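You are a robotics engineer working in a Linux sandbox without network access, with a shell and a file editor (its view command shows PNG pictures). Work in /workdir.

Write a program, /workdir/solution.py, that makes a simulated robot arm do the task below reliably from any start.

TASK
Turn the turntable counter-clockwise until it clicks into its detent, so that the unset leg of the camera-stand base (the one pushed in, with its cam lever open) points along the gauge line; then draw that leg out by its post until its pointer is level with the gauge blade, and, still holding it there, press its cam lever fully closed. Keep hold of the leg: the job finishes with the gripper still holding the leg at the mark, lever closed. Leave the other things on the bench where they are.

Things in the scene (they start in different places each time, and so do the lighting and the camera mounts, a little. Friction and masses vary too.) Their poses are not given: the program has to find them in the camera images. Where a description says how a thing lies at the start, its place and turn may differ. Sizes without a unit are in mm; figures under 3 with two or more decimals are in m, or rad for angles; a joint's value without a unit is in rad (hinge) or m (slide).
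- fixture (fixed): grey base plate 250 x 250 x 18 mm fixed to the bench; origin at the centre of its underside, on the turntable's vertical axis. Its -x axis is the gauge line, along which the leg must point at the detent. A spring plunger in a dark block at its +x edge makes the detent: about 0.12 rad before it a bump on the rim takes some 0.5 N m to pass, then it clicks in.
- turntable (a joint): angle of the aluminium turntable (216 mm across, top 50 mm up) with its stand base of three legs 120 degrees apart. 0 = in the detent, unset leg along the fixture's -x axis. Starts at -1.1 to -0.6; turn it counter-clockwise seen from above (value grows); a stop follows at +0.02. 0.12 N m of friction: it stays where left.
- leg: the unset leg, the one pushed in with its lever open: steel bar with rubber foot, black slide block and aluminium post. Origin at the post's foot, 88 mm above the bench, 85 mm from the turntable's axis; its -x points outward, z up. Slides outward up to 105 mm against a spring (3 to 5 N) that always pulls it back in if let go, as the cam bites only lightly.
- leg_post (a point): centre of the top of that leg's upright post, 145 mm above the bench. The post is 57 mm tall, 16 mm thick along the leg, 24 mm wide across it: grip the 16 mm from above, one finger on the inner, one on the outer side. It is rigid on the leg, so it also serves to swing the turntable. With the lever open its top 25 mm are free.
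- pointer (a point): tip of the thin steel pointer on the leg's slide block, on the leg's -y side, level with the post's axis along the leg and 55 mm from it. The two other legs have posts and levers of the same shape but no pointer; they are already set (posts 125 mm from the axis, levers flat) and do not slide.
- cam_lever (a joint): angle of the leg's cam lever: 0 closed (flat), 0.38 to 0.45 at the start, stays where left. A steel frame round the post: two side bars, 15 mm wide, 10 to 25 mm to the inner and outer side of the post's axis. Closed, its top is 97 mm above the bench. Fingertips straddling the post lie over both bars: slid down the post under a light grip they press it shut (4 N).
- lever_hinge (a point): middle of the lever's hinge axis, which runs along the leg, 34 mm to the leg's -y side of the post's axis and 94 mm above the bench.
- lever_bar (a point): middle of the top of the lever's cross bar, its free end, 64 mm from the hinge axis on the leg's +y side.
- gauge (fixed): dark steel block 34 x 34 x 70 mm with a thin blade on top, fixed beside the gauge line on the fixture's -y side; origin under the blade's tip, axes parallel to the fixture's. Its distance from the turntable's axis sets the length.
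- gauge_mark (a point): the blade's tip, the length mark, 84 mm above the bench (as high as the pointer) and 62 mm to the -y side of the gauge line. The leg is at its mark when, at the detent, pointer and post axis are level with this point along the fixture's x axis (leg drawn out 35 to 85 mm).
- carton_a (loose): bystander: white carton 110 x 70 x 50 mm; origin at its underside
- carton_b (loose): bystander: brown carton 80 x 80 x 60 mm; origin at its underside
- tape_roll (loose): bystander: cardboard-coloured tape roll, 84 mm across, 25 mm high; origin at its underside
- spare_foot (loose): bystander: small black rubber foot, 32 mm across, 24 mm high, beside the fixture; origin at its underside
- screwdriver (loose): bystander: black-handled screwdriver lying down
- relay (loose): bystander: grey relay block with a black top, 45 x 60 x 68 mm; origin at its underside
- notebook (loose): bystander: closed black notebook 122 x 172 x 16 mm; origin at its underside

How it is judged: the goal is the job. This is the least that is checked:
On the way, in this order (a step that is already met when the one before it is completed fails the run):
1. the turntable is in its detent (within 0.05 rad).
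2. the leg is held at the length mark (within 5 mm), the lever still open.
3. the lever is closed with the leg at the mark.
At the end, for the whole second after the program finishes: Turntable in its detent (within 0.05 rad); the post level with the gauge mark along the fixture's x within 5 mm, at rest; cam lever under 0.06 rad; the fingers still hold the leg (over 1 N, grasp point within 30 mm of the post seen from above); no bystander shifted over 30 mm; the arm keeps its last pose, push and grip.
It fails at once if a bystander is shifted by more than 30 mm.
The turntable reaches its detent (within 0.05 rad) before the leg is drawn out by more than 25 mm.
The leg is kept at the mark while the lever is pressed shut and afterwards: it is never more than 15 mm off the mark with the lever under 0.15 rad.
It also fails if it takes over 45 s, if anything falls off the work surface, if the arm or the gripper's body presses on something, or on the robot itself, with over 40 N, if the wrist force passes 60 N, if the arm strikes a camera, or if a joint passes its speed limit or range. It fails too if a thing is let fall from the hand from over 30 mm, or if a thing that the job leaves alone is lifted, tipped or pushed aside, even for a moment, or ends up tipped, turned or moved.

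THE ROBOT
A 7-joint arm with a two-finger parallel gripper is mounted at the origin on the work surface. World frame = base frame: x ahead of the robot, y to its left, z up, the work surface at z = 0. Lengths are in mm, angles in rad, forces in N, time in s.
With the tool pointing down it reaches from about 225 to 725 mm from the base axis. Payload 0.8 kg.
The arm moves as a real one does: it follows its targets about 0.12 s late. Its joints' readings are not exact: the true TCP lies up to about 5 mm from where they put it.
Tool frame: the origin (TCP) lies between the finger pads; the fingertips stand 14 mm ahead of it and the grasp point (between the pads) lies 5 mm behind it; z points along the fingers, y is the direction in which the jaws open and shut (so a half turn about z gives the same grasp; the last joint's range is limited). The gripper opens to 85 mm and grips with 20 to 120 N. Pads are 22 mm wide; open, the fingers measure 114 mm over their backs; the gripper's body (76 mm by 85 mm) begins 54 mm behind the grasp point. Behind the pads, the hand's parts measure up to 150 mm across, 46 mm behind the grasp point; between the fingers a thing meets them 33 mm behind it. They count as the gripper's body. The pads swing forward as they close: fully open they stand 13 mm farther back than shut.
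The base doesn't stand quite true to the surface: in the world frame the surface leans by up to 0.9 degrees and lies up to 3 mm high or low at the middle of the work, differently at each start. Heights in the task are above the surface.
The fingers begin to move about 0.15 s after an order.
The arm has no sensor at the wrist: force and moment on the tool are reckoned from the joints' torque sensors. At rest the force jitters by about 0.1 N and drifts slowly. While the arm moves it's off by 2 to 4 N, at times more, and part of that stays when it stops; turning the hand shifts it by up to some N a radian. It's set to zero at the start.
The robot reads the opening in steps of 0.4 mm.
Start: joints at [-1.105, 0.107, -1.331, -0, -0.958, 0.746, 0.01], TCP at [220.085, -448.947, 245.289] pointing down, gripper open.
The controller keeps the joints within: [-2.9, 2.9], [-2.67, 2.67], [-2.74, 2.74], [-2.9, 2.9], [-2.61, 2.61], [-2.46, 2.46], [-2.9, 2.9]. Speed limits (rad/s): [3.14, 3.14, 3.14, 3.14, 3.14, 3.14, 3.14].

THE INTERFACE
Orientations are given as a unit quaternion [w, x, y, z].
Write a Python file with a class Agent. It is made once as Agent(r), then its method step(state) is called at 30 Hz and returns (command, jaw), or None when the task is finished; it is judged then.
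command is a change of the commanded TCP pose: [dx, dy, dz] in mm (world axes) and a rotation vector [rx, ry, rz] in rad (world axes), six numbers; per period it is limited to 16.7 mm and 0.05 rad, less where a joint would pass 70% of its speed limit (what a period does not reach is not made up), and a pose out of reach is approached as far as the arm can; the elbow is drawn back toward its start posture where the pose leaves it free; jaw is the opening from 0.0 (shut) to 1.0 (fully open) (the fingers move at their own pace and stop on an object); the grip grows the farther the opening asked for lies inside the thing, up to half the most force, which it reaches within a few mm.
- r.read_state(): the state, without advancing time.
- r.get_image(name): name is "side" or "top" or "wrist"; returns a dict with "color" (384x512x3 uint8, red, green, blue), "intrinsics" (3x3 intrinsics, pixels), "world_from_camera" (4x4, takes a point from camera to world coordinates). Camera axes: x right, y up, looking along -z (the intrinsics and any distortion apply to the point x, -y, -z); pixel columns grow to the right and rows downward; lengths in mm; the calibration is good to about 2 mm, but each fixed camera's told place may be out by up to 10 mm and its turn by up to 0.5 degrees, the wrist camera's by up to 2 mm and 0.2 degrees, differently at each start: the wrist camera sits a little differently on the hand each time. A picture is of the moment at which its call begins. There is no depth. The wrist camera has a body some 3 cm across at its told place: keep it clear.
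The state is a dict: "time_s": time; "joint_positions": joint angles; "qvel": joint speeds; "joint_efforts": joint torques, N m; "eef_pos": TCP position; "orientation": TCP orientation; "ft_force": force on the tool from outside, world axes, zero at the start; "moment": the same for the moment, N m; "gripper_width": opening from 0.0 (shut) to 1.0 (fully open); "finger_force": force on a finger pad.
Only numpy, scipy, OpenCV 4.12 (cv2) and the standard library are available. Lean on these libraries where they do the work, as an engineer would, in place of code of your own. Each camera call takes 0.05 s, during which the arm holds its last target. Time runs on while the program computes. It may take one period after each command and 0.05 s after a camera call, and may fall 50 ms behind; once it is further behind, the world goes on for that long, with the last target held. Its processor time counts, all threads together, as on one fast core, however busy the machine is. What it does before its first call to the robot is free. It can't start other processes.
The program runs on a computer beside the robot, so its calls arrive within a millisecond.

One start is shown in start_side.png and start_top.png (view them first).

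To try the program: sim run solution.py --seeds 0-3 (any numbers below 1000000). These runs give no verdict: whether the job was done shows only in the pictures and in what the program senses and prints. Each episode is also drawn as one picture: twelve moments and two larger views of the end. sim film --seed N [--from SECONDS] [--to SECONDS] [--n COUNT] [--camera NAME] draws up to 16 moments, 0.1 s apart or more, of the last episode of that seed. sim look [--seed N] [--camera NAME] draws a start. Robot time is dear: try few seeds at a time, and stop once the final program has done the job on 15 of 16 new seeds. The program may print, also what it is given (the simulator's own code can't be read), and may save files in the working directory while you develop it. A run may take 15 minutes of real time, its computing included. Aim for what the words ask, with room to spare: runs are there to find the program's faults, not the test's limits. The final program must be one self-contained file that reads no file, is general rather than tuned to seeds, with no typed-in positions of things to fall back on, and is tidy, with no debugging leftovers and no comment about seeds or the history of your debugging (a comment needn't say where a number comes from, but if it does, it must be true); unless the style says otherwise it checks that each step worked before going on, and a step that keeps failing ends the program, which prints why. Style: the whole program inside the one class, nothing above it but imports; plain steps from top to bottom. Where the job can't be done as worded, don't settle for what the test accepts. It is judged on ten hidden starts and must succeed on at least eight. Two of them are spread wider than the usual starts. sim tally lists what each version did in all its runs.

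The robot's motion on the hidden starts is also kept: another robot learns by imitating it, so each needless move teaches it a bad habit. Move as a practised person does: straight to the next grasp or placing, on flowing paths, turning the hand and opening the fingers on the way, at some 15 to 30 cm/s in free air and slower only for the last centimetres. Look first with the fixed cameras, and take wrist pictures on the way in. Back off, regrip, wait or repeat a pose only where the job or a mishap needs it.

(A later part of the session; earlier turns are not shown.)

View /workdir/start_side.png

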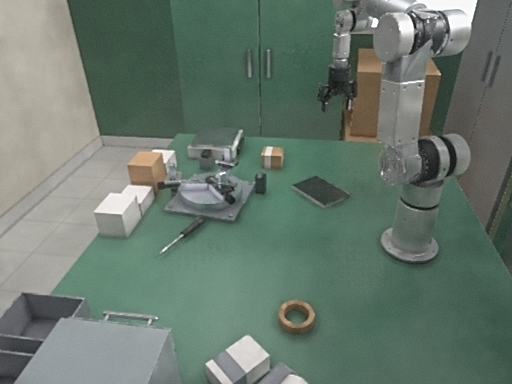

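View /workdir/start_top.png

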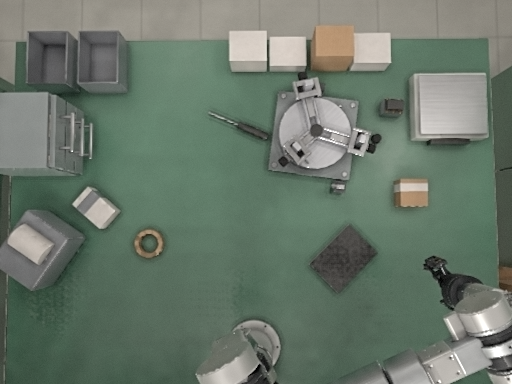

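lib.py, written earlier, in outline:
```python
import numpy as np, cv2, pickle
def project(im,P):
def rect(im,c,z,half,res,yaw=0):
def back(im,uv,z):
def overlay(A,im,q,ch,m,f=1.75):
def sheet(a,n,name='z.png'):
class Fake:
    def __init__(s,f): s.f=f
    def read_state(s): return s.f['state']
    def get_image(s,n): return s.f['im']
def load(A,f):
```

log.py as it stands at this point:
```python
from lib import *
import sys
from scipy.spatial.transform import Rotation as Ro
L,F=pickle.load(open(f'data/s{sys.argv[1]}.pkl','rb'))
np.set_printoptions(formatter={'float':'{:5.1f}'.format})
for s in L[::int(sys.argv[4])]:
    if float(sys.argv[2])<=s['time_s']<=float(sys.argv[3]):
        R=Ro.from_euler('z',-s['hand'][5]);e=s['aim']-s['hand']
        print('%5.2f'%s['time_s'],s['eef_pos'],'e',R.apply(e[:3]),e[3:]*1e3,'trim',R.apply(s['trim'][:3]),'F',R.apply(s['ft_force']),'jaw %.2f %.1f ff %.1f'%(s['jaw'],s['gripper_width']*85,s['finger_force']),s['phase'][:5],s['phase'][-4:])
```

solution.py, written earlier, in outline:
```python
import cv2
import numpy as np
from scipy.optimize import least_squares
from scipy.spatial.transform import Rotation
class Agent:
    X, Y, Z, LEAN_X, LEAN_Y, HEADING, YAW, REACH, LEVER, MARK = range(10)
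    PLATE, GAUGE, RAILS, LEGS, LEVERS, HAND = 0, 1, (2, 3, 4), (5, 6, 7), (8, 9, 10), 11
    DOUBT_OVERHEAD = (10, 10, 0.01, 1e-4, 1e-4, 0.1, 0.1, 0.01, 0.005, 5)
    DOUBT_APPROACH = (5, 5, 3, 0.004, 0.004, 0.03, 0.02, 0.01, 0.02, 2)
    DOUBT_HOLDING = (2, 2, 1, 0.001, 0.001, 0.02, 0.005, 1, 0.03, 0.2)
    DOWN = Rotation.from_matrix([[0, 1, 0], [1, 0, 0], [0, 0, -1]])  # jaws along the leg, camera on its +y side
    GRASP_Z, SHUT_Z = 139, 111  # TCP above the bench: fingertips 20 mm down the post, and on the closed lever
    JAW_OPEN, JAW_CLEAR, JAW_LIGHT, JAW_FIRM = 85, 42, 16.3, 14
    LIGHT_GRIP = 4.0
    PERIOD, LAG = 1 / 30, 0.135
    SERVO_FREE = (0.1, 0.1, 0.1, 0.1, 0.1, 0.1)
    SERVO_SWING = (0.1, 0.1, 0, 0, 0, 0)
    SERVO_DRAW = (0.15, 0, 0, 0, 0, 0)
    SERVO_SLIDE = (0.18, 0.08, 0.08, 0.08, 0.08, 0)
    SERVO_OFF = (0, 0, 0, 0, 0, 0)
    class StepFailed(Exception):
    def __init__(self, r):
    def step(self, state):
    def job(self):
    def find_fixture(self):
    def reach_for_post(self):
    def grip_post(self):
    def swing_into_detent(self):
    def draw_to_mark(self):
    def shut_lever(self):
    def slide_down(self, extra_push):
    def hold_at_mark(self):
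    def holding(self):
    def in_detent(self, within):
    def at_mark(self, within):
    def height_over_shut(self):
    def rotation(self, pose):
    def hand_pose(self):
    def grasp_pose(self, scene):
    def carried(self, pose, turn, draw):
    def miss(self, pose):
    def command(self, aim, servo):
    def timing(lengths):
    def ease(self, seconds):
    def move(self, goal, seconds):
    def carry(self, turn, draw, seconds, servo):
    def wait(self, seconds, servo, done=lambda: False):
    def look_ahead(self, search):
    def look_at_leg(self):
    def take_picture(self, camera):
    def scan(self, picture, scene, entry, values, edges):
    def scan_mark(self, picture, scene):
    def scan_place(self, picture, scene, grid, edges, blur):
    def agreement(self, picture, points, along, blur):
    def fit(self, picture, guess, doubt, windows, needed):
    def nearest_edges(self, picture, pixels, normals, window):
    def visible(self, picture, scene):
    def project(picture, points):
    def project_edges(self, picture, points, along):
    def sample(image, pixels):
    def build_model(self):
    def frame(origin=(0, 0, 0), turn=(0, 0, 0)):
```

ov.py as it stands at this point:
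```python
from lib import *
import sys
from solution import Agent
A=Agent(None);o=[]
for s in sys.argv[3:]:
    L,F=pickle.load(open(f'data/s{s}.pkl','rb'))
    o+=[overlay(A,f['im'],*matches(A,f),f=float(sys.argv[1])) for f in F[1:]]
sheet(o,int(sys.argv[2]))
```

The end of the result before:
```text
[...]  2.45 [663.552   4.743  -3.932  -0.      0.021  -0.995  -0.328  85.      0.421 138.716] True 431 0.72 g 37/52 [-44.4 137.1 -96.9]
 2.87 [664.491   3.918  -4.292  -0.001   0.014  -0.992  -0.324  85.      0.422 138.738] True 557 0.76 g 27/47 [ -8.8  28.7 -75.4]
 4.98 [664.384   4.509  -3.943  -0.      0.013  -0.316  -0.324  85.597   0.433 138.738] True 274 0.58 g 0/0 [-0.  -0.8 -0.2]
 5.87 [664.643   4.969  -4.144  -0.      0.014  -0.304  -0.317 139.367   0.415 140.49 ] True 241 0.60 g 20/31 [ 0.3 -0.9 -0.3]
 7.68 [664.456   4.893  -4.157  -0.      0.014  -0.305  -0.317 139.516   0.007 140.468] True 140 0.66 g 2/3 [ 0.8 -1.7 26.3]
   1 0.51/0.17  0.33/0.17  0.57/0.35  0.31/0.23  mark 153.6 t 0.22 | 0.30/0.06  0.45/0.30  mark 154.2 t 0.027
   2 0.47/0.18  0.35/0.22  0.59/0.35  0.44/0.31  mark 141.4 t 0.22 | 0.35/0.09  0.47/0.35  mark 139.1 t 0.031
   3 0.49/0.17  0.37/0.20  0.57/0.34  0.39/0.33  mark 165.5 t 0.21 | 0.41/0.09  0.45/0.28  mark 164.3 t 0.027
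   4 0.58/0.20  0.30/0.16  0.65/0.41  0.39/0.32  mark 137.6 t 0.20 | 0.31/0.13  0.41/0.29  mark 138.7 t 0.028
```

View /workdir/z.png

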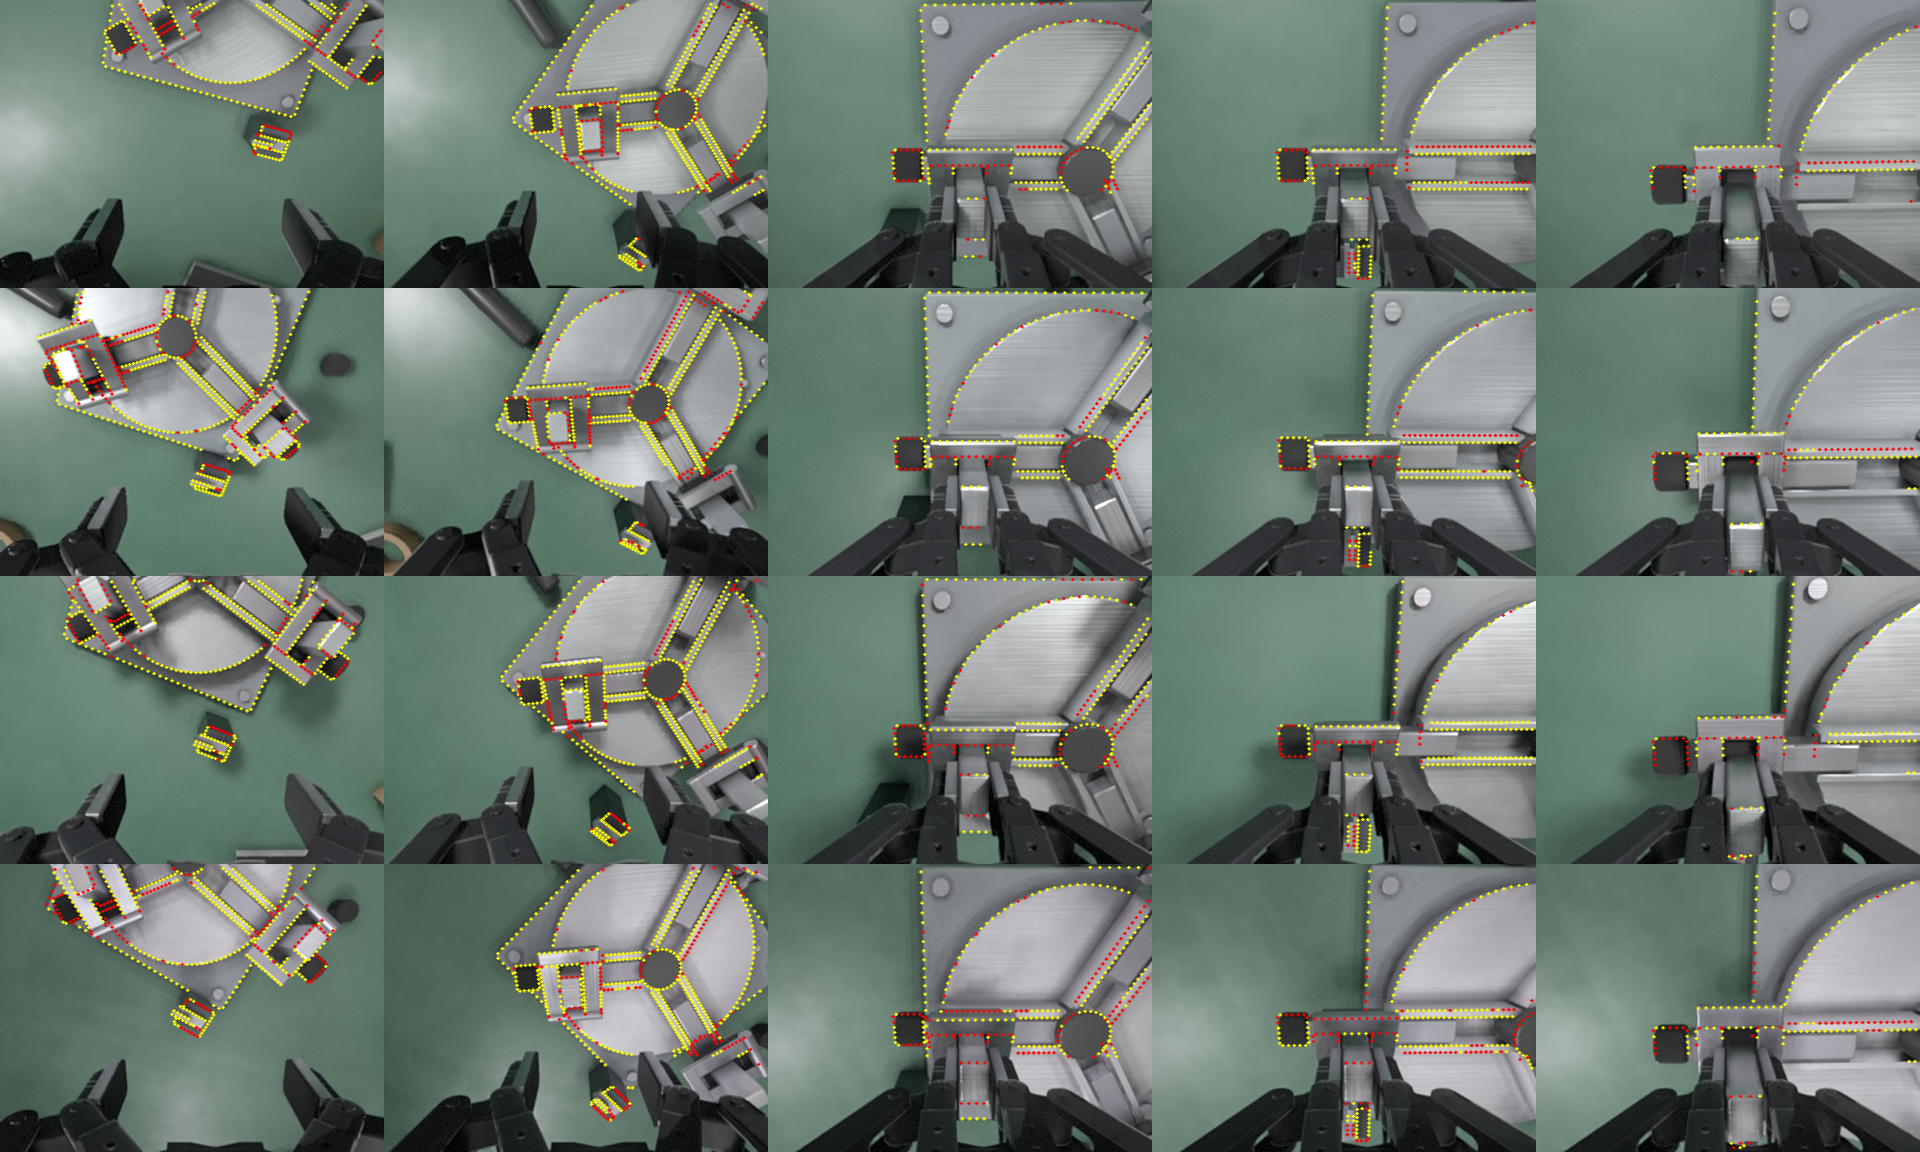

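```bash
cd /workdir; cat > crop.py <<'E'
from lib import *
import sys
o=[]
for s in sys.argv[1:]:
    L,F=pickle.load(open(f'data/s{s}.pkl','rb'))
    f=[f for f in F if f['scene'][8]>.25][-1];q=f['scene'];y=q[6]
    from solution import Agent
    P=Agent(None).part_frames(q)[1]@[0,-5,84,1]
    a=rect(f['im'],P,P[2],20,40/240,y)[:240,:240].copy();cv2.line(a,(5,230),(35,230),(0,255,255),2);cv2.putText(a,s,(3,18),0,.6,(0,255,255))
    o.append(cv2.vconcat([a,cv2.resize(F[-1]['im']['color'][150:384,130:410,::-1],(240,200))]))
sheet(o,min(8,len(o)))
E
python3 crop.py 0 1 2 3 4; python3 log.py 1 2 20 2
```

View /workdir/z.png

View /workdir/pics/film_19_1.png

```text
 2.05 [442.7 -72.8 235.4] e [-19.8  30.5  -1.3] [ -7.3  -1.9 129.7] trim [ -3.6   2.7  -5.6] F [ -3.7   2.6   0.2] jaw 85.00 85.1 ff 0.0 reach post
 2.12 [452.0 -57.3 234.7] e [-17.7  31.6  -1.7] [ -7.5  -2.3 129.6] trim [ -3.3   3.0  -5.5] F [ -3.1   2.3  -0.2] jaw 85.00 85.1 ff 0.0 reach post
 2.18 [461.4 -42.2 233.7] e [-15.8  32.7  -2.3] [ -6.9  -2.9 129.6] trim [ -3.0   3.2  -5.4] F [ -4.0   1.8  -1.0] jaw 85.00 85.1 ff 0.0 reach post
 2.25 [470.7 -27.0 232.5] e [-16.8  46.0  -4.8] [ -7.2   0.2 178.6] trim [ -2.7   3.4  -5.3] F [ -4.0   3.6  -0.1] jaw 42.00 85.1 ff 0.0 reach post
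 2.37 [486.5  -0.6 229.3] e [ -4.7  34.5  -4.8] [ -8.9   6.3 137.5] trim [ -2.5   4.5  -5.3] F [ -4.7   5.8  -1.5] jaw 42.00 85.1 ff 0.0 reach post
 2.43 [494.4   9.1 228.7] e [ -3.1  38.4  -8.4] [ -4.3   0.7 137.3] trim [ -2.2   5.9  -5.4] F [ -4.7   0.3   0.8] jaw 42.00 85.1 ff 0.0 reach post
 2.50 [509.9  25.9 225.1] e [ -2.1  30.3 -10.5] [ -6.5   7.8 119.1] trim [ -2.0   6.2  -5.6] F [ -4.3   5.5   0.1] jaw 42.00 79.5 ff 0.0 reach post
 2.57 [519.2  39.5 219.3] e [  0.4  26.5 -12.1] [ -5.6   0.4 101.4] trim [ -1.5   6.0  -5.4] F [ -4.2   4.2  -0.1] jaw 42.00 70.5 ff 0.0 reach post
 2.63 [528.3  51.4 213.1] e [  1.1  23.7 -19.6] [ -5.3  -1.6  90.8] trim [ -1.1   5.9  -5.1] F [ -4.1   4.9   0.3] jaw 42.00 61.2 ff 0.0 reach post
 2.75 [540.6  69.0 198.4] e [  1.7   7.3 -20.2] [ -3.1  -4.0  35.2] trim [ -0.6   5.6  -4.9] F [ -2.7   6.8  -0.1] jaw 42.00 43.7 ff 0.0 reach post
 2.82 [542.2  73.7 188.6] e [  3.2   3.6 -20.5] [ -0.9 -11.1  16.9] trim [ -0.2   5.6  -5.2] F [ -5.9   5.0  -0.3] jaw 42.00 42.2 ff 0.0 reach post
 2.88 [548.5  75.4 180.3] e [ -1.2  -0.5 -21.1] [ -0.3   0.2   5.2] trim [ -0.3   5.2  -5.4] F [ -3.7   5.8   1.1] jaw 42.00 42.2 ff 0.0 reach post
 2.95 [550.3  75.8 170.5] e [ -2.5  -1.5 -18.7] [  0.4   2.1  -0.9] trim [ -0.9   4.8  -5.9] F [ -4.4   5.4   0.9] jaw 42.00 42.2 ff 0.0 reach post
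 3.02 [549.7  75.4 160.3] e [ -2.0  -0.9 -14.7] [  1.3  -0.8  -3.4] trim [ -1.4   4.6  -6.1] F [ -3.9   5.3   0.7] jaw 42.00 42.2 ff 0.0 reach post
 3.08 [549.3  75.5 152.0] e [ -1.5  -0.9 -11.1] [  1.4  -1.3  -4.6] trim [ -1.8   4.4  -6.1] F [ -4.1   5.4   0.8] jaw 42.00 42.2 ff 0.0 reach post
 3.15 [549.3  75.5 145.9] e [ -1.4  -1.0  -8.4] [  1.3   0.1  -4.7] trim [ -2.1   4.2  -6.2] F [ -4.0   6.1   0.7] jaw 42.00 42.2 ff 0.0 reach post
 3.22 [549.4  75.2 141.3] e [ -1.6  -0.8  -5.8] [  1.2   1.4  -4.1] trim [ -2.4   4.1  -6.2] F [ -3.8   5.8   1.0] jaw 42.00 42.2 ff 0.0 reach post
 3.28 [549.2  75.0 138.0] e [ -1.6  -0.5  -3.0] [  1.2   1.9  -3.5] trim [ -2.7   4.0  -6.3] F [ -3.7   5.8   0.7] jaw 42.00 42.2 ff 0.0 reach post
 3.35 [549.0  74.8 135.9] e [ -1.4  -0.2  -0.9] [  1.2   1.9  -2.4] trim [ -3.0   3.9  -6.4] F [ -4.0   5.5   0.7] jaw 14.00 42.2 ff 0.0 grip_ wait
 3.42 [548.8  74.7 135.1] e [ -1.3  -0.0  -0.1] [  1.2   1.9  -1.4] trim [ -3.3   3.9  -6.4] F [ -4.1   5.8   1.0] jaw 14.00 42.2 ff 0.0 grip_ wait
 3.48 [548.9  74.6 135.0] e [ -1.4  -0.1  -0.0] [  1.1   2.6  -0.8] trim [ -3.6   3.9  -6.4] F [ -4.0   5.9   1.2] jaw 14.00 40.7 ff 0.0 grip_ wait
 3.55 [548.8  74.9 134.8] e [ -1.2  -0.2   0.1] [  0.5   2.4  -0.2] trim [ -3.6   3.9  -6.4] F [ -3.8   6.1   0.9] jaw 14.00 31.4 ff 0.0 grip_ wait
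 3.62 [548.5  75.1 134.5] e [ -0.8  -0.3   0.5] [ -0.0   1.5   0.0] trim [ -3.6   3.9  -6.4] F [ -3.8   6.0   0.7] jaw 14.00 21.3 ff 0.0 grip_ wait
 3.68 [548.6  75.1 134.6] e [ -1.0  -0.5   0.4] [ -0.2   2.0   2.6] trim [ -3.7   3.8  -6.4] F [ -3.5   5.9   1.3] jaw 14.00 14.9 ff 46.3 swing arry
 3.75 [548.6  75.1 134.6] e [ -1.0  -2.1   0.4] [ -0.0   1.9  20.5] trim [ -3.9   3.8  -6.4] F [ -3.5   5.7   1.0] jaw 14.00 14.9 ff 47.1 swing arry
 3.82 [548.6  75.1 134.6] e [ -1.0  -4.9   0.4] [ -0.8   2.3  51.7] trim [ -4.1   3.7  -6.4] F [ -3.8   6.4   2.4] jaw 14.00 14.9 ff 47.3 swing arry
 3.88 [548.0  73.8 134.6] e [ -0.9  -7.5   0.4] [ -1.0   2.6  80.9] trim [ -4.2   3.6  -6.4] F [ -3.5   6.3   2.7] jaw 14.00 14.9 ff 47.3 swing arry
 3.95 [546.8  71.3 134.6] e [ -0.8  -9.6   0.4] [ -1.3   2.7 106.1] trim [ -4.3   3.7  -6.4] F [ -3.2   7.1   2.5] jaw 14.00 14.9 ff 47.3 swing arry
 4.02 [545.4  67.8 134.7] e [ -0.7 -11.5   0.4] [ -1.8   2.9 128.0] trim [ -4.3   3.7  -6.4] F [ -3.2   7.4   1.8] jaw 14.00 14.9 ff 47.2 swing arry
 4.08 [543.8  63.3 134.7] e [ -0.7 -12.8   0.4] [ -2.2   2.9 144.1] trim [ -4.4   3.8  -6.4] F [ -2.8   8.3   0.3] jaw 14.00 14.9 ff 47.1 swing arry
 4.15 [542.2  58.1 134.7] e [ -0.7 -13.7   0.4] [ -2.7   2.9 155.6] trim [ -4.4   3.9  -6.4] F [ -1.9   8.3   0.2] jaw 14.00 14.9 ff 47.1 swing arry
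 4.22 [540.9  52.2 134.8] e [ -0.8 -14.2   0.4] [ -3.2   2.8 161.7] trim [ -4.4   4.0  -6.4] F [ -1.4   7.9  -0.6] jaw 14.00 14.9 ff 47.0 swing arry
 4.28 [540.0  45.8 134.8] e [ -0.9 -14.3   0.3] [ -3.6   2.8 162.8] trim [ -4.4   4.1  -6.4] F [ -1.0   8.8  -0.5] jaw 14.00 14.9 ff 47.0 swing arry
 4.35 [539.6  39.4 134.8] e [ -1.1 -13.9   0.3] [ -4.1   2.8 158.8] trim [ -4.4   4.3  -6.4] F [ -0.9   9.4  -1.2] jaw 14.00 14.9 ff 46.9 swing arry
 4.42 [539.7  32.9 134.8] e [ -1.3 -13.0   0.3] [ -4.5   2.9 149.7] trim [ -4.5   4.4  -6.4] F [  0.3   8.9  -1.6] jaw 14.00 14.9 ff 46.9 swing arry
 4.48 [540.2  26.8 134.8] e [ -1.5 -11.8   0.3] [ -4.9   3.4 135.4] trim [ -4.5   4.6  -6.4] F [  1.5   8.5  -1.3] jaw 14.00 14.9 ff 46.9 swing arry
 4.55 [540.3  21.1 134.8] e [ -1.1 -10.1   0.2] [ -5.1   3.1 116.4] trim [ -4.6   4.7  -6.4] F [  1.8   9.1  -1.1] jaw 14.00 14.9 ff 46.9 swing arry
 4.62 [540.5  16.7 134.8] e [ -0.5  -8.6   0.2] [ -6.9   1.8  97.2] trim [ -4.5   4.7  -6.4] F [  2.1  11.4   0.5] jaw 14.00 14.9 ff 47.1 swing arry
 4.68 [540.8  13.5 134.8] e [ -0.2  -7.0   0.2] [ -7.0   0.4  73.9] trim [ -4.4   4.4  -6.4] F [  1.7   9.7  -0.4] jaw 14.00 14.9 ff 47.2 swing arry
 4.75 [541.9   8.8 134.8] e [ -0.1  -2.4   0.2] [ -6.0   1.1  29.9] trim [ -4.2   4.3  -6.4] F [  2.6   8.1   0.3] jaw 14.00 14.9 ff 47.0 swing wait
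 4.82 [542.1   7.1 134.8] e [ -0.3  -0.0   0.0] [ -6.0   0.1  11.2] trim [ -3.8   3.7  -6.2] F [  2.8   8.6   0.4] jaw 14.00 14.9 ff 47.0 draw_ arry
 4.93 [541.9   6.2 134.8] e [ -2.2   0.8   0.0] [ -5.6  -2.2   2.1] trim [ -3.6   3.7  -6.2] F [  2.8   8.9   0.4] jaw 14.00 14.9 ff 47.0 draw_ arry
 5.00 [541.6   5.9 134.8] e [ -6.4   1.0   0.1] [ -5.2  -2.8   0.2] trim [ -3.5   3.7  -6.2] F [  3.2   8.8   0.1] jaw 14.00 14.9 ff 46.9 draw_ arry
 5.07 [539.7   5.1 134.8] e [-10.4   1.2   0.2] [ -4.9  -3.6  -0.8] trim [ -3.4   3.7  -6.2] F [  4.4   8.4  -0.1] jaw 14.00 14.9 ff 46.9 draw_ arry
 5.13 [535.2   3.3 134.9] e [-12.9   1.3   0.3] [ -4.5  -5.0  -1.2] trim [ -3.2   3.7  -6.2] F [  5.1   8.5   0.3] jaw 14.00 14.9 ff 46.9 draw_ arry
 5.20 [529.5   1.1 135.0] e [-14.6   1.4   0.3] [ -4.2  -5.7  -1.3] trim [ -3.0   3.7  -6.2] F [  5.2   8.7  -0.2] jaw 14.00 14.9 ff 46.9 draw_ arry
 5.27 [522.9  -1.4 135.1] e [-15.7   1.4   0.4] [ -4.3  -5.9  -1.3] trim [ -2.8   3.7  -6.2] F [  5.4   9.1  -1.2] jaw 14.00 14.9 ff 46.8 draw_ arry
 5.33 [515.8  -4.1 135.2] e [-16.1   1.5   0.4] [ -4.3  -5.8  -1.3] trim [ -2.7   3.7  -6.2] F [  5.3   9.0  -1.9] jaw 14.00 14.9 ff 46.8 draw_ arry
 5.40 [508.3  -6.8 135.4] e [-15.4   1.5   0.4] [ -4.2  -5.8  -1.3] trim [ -2.7   3.7  -6.2] F [  5.3   8.2  -2.1] jaw 14.00 14.9 ff 46.8 draw_ arry
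 5.47 [501.0  -9.6 135.5] e [-13.7   1.5   0.4] [ -4.2  -5.9  -1.2] trim [ -2.8   3.7  -6.2] F [  4.8   8.0  -3.0] jaw 14.00 14.9 ff 46.7 draw_ arry
 5.53 [494.2 -12.2 135.6] e [-10.9   1.5   0.4] [ -4.1  -6.0  -1.2] trim [ -2.8   3.7  -6.2] F [  5.2   8.1  -3.7] jaw 14.00 14.9 ff 46.6 draw_ arry
 5.60 [488.4 -14.4 135.7] e [ -7.2   1.5   0.3] [ -4.0  -6.1  -1.0] trim [ -2.8   3.7  -6.2] F [  4.3   8.3  -4.4] jaw 14.00 14.9 ff 46.6 draw_ arry
 5.67 [483.9 -16.0 135.8] e [ -2.7   1.4   0.3] [ -3.9  -6.5  -0.9] trim [ -2.8   3.7  -6.2] F [  4.0   8.0  -4.8] jaw 14.00 14.9 ff 46.6 draw_ wait
 5.73 [481.1 -17.1 135.8] e [  0.3   1.4   0.2] [ -3.6  -7.7  -0.6] trim [ -2.6   3.7  -6.2] F [  3.8   8.1  -4.5] jaw 14.00 14.9 ff 46.6 draw_ wait
 5.80 [480.3 -17.4 135.8] e [  0.2   0.0  -0.0] [ -3.4  -8.1  -0.5] trim [ -1.3   5.1  -6.0] F [  4.2   7.9  -4.3] jaw 16.30 14.9 ff 46.6 shut_ wait
 5.92 [480.2 -17.4 135.8] e [  0.2   0.0   0.0] [ -3.3  -8.1  -0.6] trim [ -1.3   5.1  -6.0] F [  4.2   8.0  -4.1] jaw 16.30 14.9 ff 46.7 shut_ wait
 5.98 [480.2 -17.4 135.8] e [  0.2   0.0   0.0] [ -3.3  -8.1  -0.6] trim [ -1.2   5.1  -6.0] F [  4.2   8.1  -4.0] jaw 16.30 14.9 ff 46.7 shut_ wait
 6.05 [479.6 -17.7 135.8] e [  0.9   0.0  -0.7] [ -2.9 -10.2   0.4] trim [ -1.0   5.1  -6.0] F [  4.3   7.4  -3.3] jaw 16.30 16.4 ff 2.4 shut_ down
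 6.12 [479.3 -17.8 135.8] e [  1.2   0.0  -2.2] [ -2.5 -11.0   0.4] trim [ -0.6   5.1  -6.0] F [  4.0   7.3  -2.0] jaw 16.29 16.4 ff 2.1 shut_ down
 6.18 [479.3 -17.8 135.8] e [  1.2   0.1  -4.5] [ -2.5 -10.5   0.8] trim [ -0.1   5.1  -6.0] F [  4.0   7.8  -0.0] jaw 16.28 16.4 ff 2.3 shut_ down
 6.25 [479.6 -18.1 135.7] e [  0.9   0.4  -6.7] [ -1.7  -8.5   1.2] trim [  0.2   5.2  -6.3] F [  2.5   8.5   4.3] jaw 16.26 16.4 ff 1.8 shut_ down
 6.32 [481.5 -18.3 134.5] e [ -0.8   1.4  -7.8] [ -0.4  -2.0   1.2] trim [  0.1   5.3  -6.8] F [  2.2   8.2   4.8] jaw 16.24 16.4 ff 1.9 shut_ down
 6.38 [482.2 -18.3 131.8] e [ -1.5   1.6  -7.4] [  0.3   0.9   1.2] trim [ -0.3   5.6  -7.2] F [  2.0   7.3   5.3] jaw 16.22 16.4 ff 1.9 shut_ down
 6.45 [482.1 -18.2 128.4] e [ -1.5   1.5  -6.4] [  0.6   1.5   1.2] trim [ -0.9   5.8  -7.5] F [  2.8   7.1   5.8] jaw 16.21 16.4 ff 2.2 shut_ down
 6.52 [481.9 -18.0 125.2] e [ -1.5   1.2  -5.6] [  0.5   2.2   0.8] trim [ -1.4   6.0  -7.7] F [  3.7   6.5   6.2] jaw 16.20 16.4 ff 2.5 shut_ down
 6.58 [481.7 -17.6 123.3] e [ -1.4   0.8  -6.0] [  0.1   2.7   0.8] trim [ -1.9   6.2  -7.9] F [  3.9   7.5  10.0] jaw 16.20 16.4 ff 4.0 shut_ down
 6.65 [481.5 -17.2 121.4] e [ -1.4   0.4  -6.3] [ -0.3   3.4   0.4] trim [ -2.4   6.2  -8.1] F [  4.6   8.2  10.7] jaw 16.20 16.4 ff 4.2 shut_ down
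 6.72 [481.0 -17.2 118.8] e [ -1.0   0.2  -5.4] [ -0.2   3.0   0.3] trim [ -2.7   6.3  -8.4] F [  4.3   8.1  10.7] jaw 16.20 16.4 ff 4.4 shut_ down
 6.78 [480.4 -17.3 116.4] e [ -0.4   0.1  -4.3] [ -0.2   2.2   0.2] trim [ -2.9   6.3  -8.6] F [  4.3   7.9  10.8] jaw 16.21 16.4 ff 4.5 shut_ down
 6.85 [480.0 -17.1 114.3] e [ -0.1  -0.2  -3.3] [ -0.3   1.8  -0.0] trim [ -2.9   6.3  -8.7] F [  4.5   8.4  10.8] jaw 16.21 16.4 ff 4.6 shut_ down
 6.92 [479.8 -17.2 112.8] e [  0.0  -0.2  -2.4] [ -0.3   1.5  -0.2] trim [ -2.9   6.2  -8.8] F [  4.6   8.3  10.8] jaw 16.22 16.4 ff 4.7 shut_ down
 6.98 [479.8 -17.2 111.7] e [  0.0  -0.2  -1.8] [ -0.3   1.3  -0.3] trim [ -2.9   6.2  -9.0] F [  4.8   8.3  11.1] jaw 16.22 16.4 ff 4.8 shut_ down
 7.05 [479.8 -17.1 110.9] e [  0.0  -0.2  -1.5] [ -0.3   1.0  -0.4] trim [ -2.9   6.2  -9.0] F [  4.9   8.1  11.0] jaw 16.23 16.4 ff 4.8 shut_ down
 7.12 [479.8 -17.1 110.3] e [  0.0  -0.2  -1.4] [ -0.3   0.7  -0.5] trim [ -2.9   6.1  -9.1] F [  4.4   8.3  11.5] jaw 16.24 16.4 ff 5.0 shut_ down
 7.18 [479.7 -17.1 109.7] e [  0.0  -0.3  -1.4] [ -0.4   0.4  -0.6] trim [ -2.8   6.1  -9.1] F [  4.2   8.4  11.2] jaw 16.24 16.4 ff 4.9 shut_ down
 7.25 [479.7 -17.0 109.0] e [  0.1  -0.4  -1.3] [ -0.5   0.1  -0.6] trim [ -2.8   6.0  -9.2] F [  4.1   8.5  11.3] jaw 16.25 16.4 ff 4.9 shut_ down
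 7.32 [479.7 -17.0 108.4] e [  0.1  -0.4  -1.2] [ -0.6  -0.2  -0.9] trim [ -2.8   6.0  -9.2] F [  4.1   8.6  11.4] jaw 16.26 16.4 ff 4.9 shut_ down
 7.38 [479.7 -16.9 108.0] e [  0.0  -0.5  -1.3] [ -0.7  -0.4  -0.9] trim [ -2.8   5.9  -9.2] F [  3.7   8.9  12.4] jaw 16.27 16.4 ff 6.1 shut_ down
 7.45 [479.7 -16.9 107.9] e [  0.0  -0.4  -1.8] [ -0.7  -0.5  -1.0] trim [ -2.7   5.8  -9.3] F [  3.2   9.0  14.8] jaw 16.29 16.4 ff 6.6 shut_ down
 7.52 [479.8 -16.9 107.9] e [ -0.2  -0.4  -2.3] [ -0.8  -0.0  -0.9] trim [ -2.8   5.8  -9.5] F [  2.9   9.5  15.9] jaw 16.31 16.4 ff 7.1 shut_ down
 7.58 [480.2 -16.7 107.9] e [ -0.6  -0.4   1.0] [ -1.0   1.0  -0.9] trim [ -2.9   5.7  -9.6] F [  2.9   9.8  17.3] jaw 14.00 16.4 ff 7.6 shut_ wait
 7.65 [480.4 -16.6 107.8] e [ -0.8  -0.4   1.0] [ -1.1   1.5  -1.0] trim [ -3.1   5.7  -9.6] F [  3.2  10.0  17.5] jaw 14.00 16.4 ff 8.3 shut_ wait
 7.72 [480.4 -16.7 107.8] e [ -0.8  -0.4   1.0] [ -1.1   1.8  -1.0] trim [ -3.4   5.7  -9.6] F [  3.6   9.9  16.4] jaw 14.00 16.4 ff 8.2 shut_ wait
```

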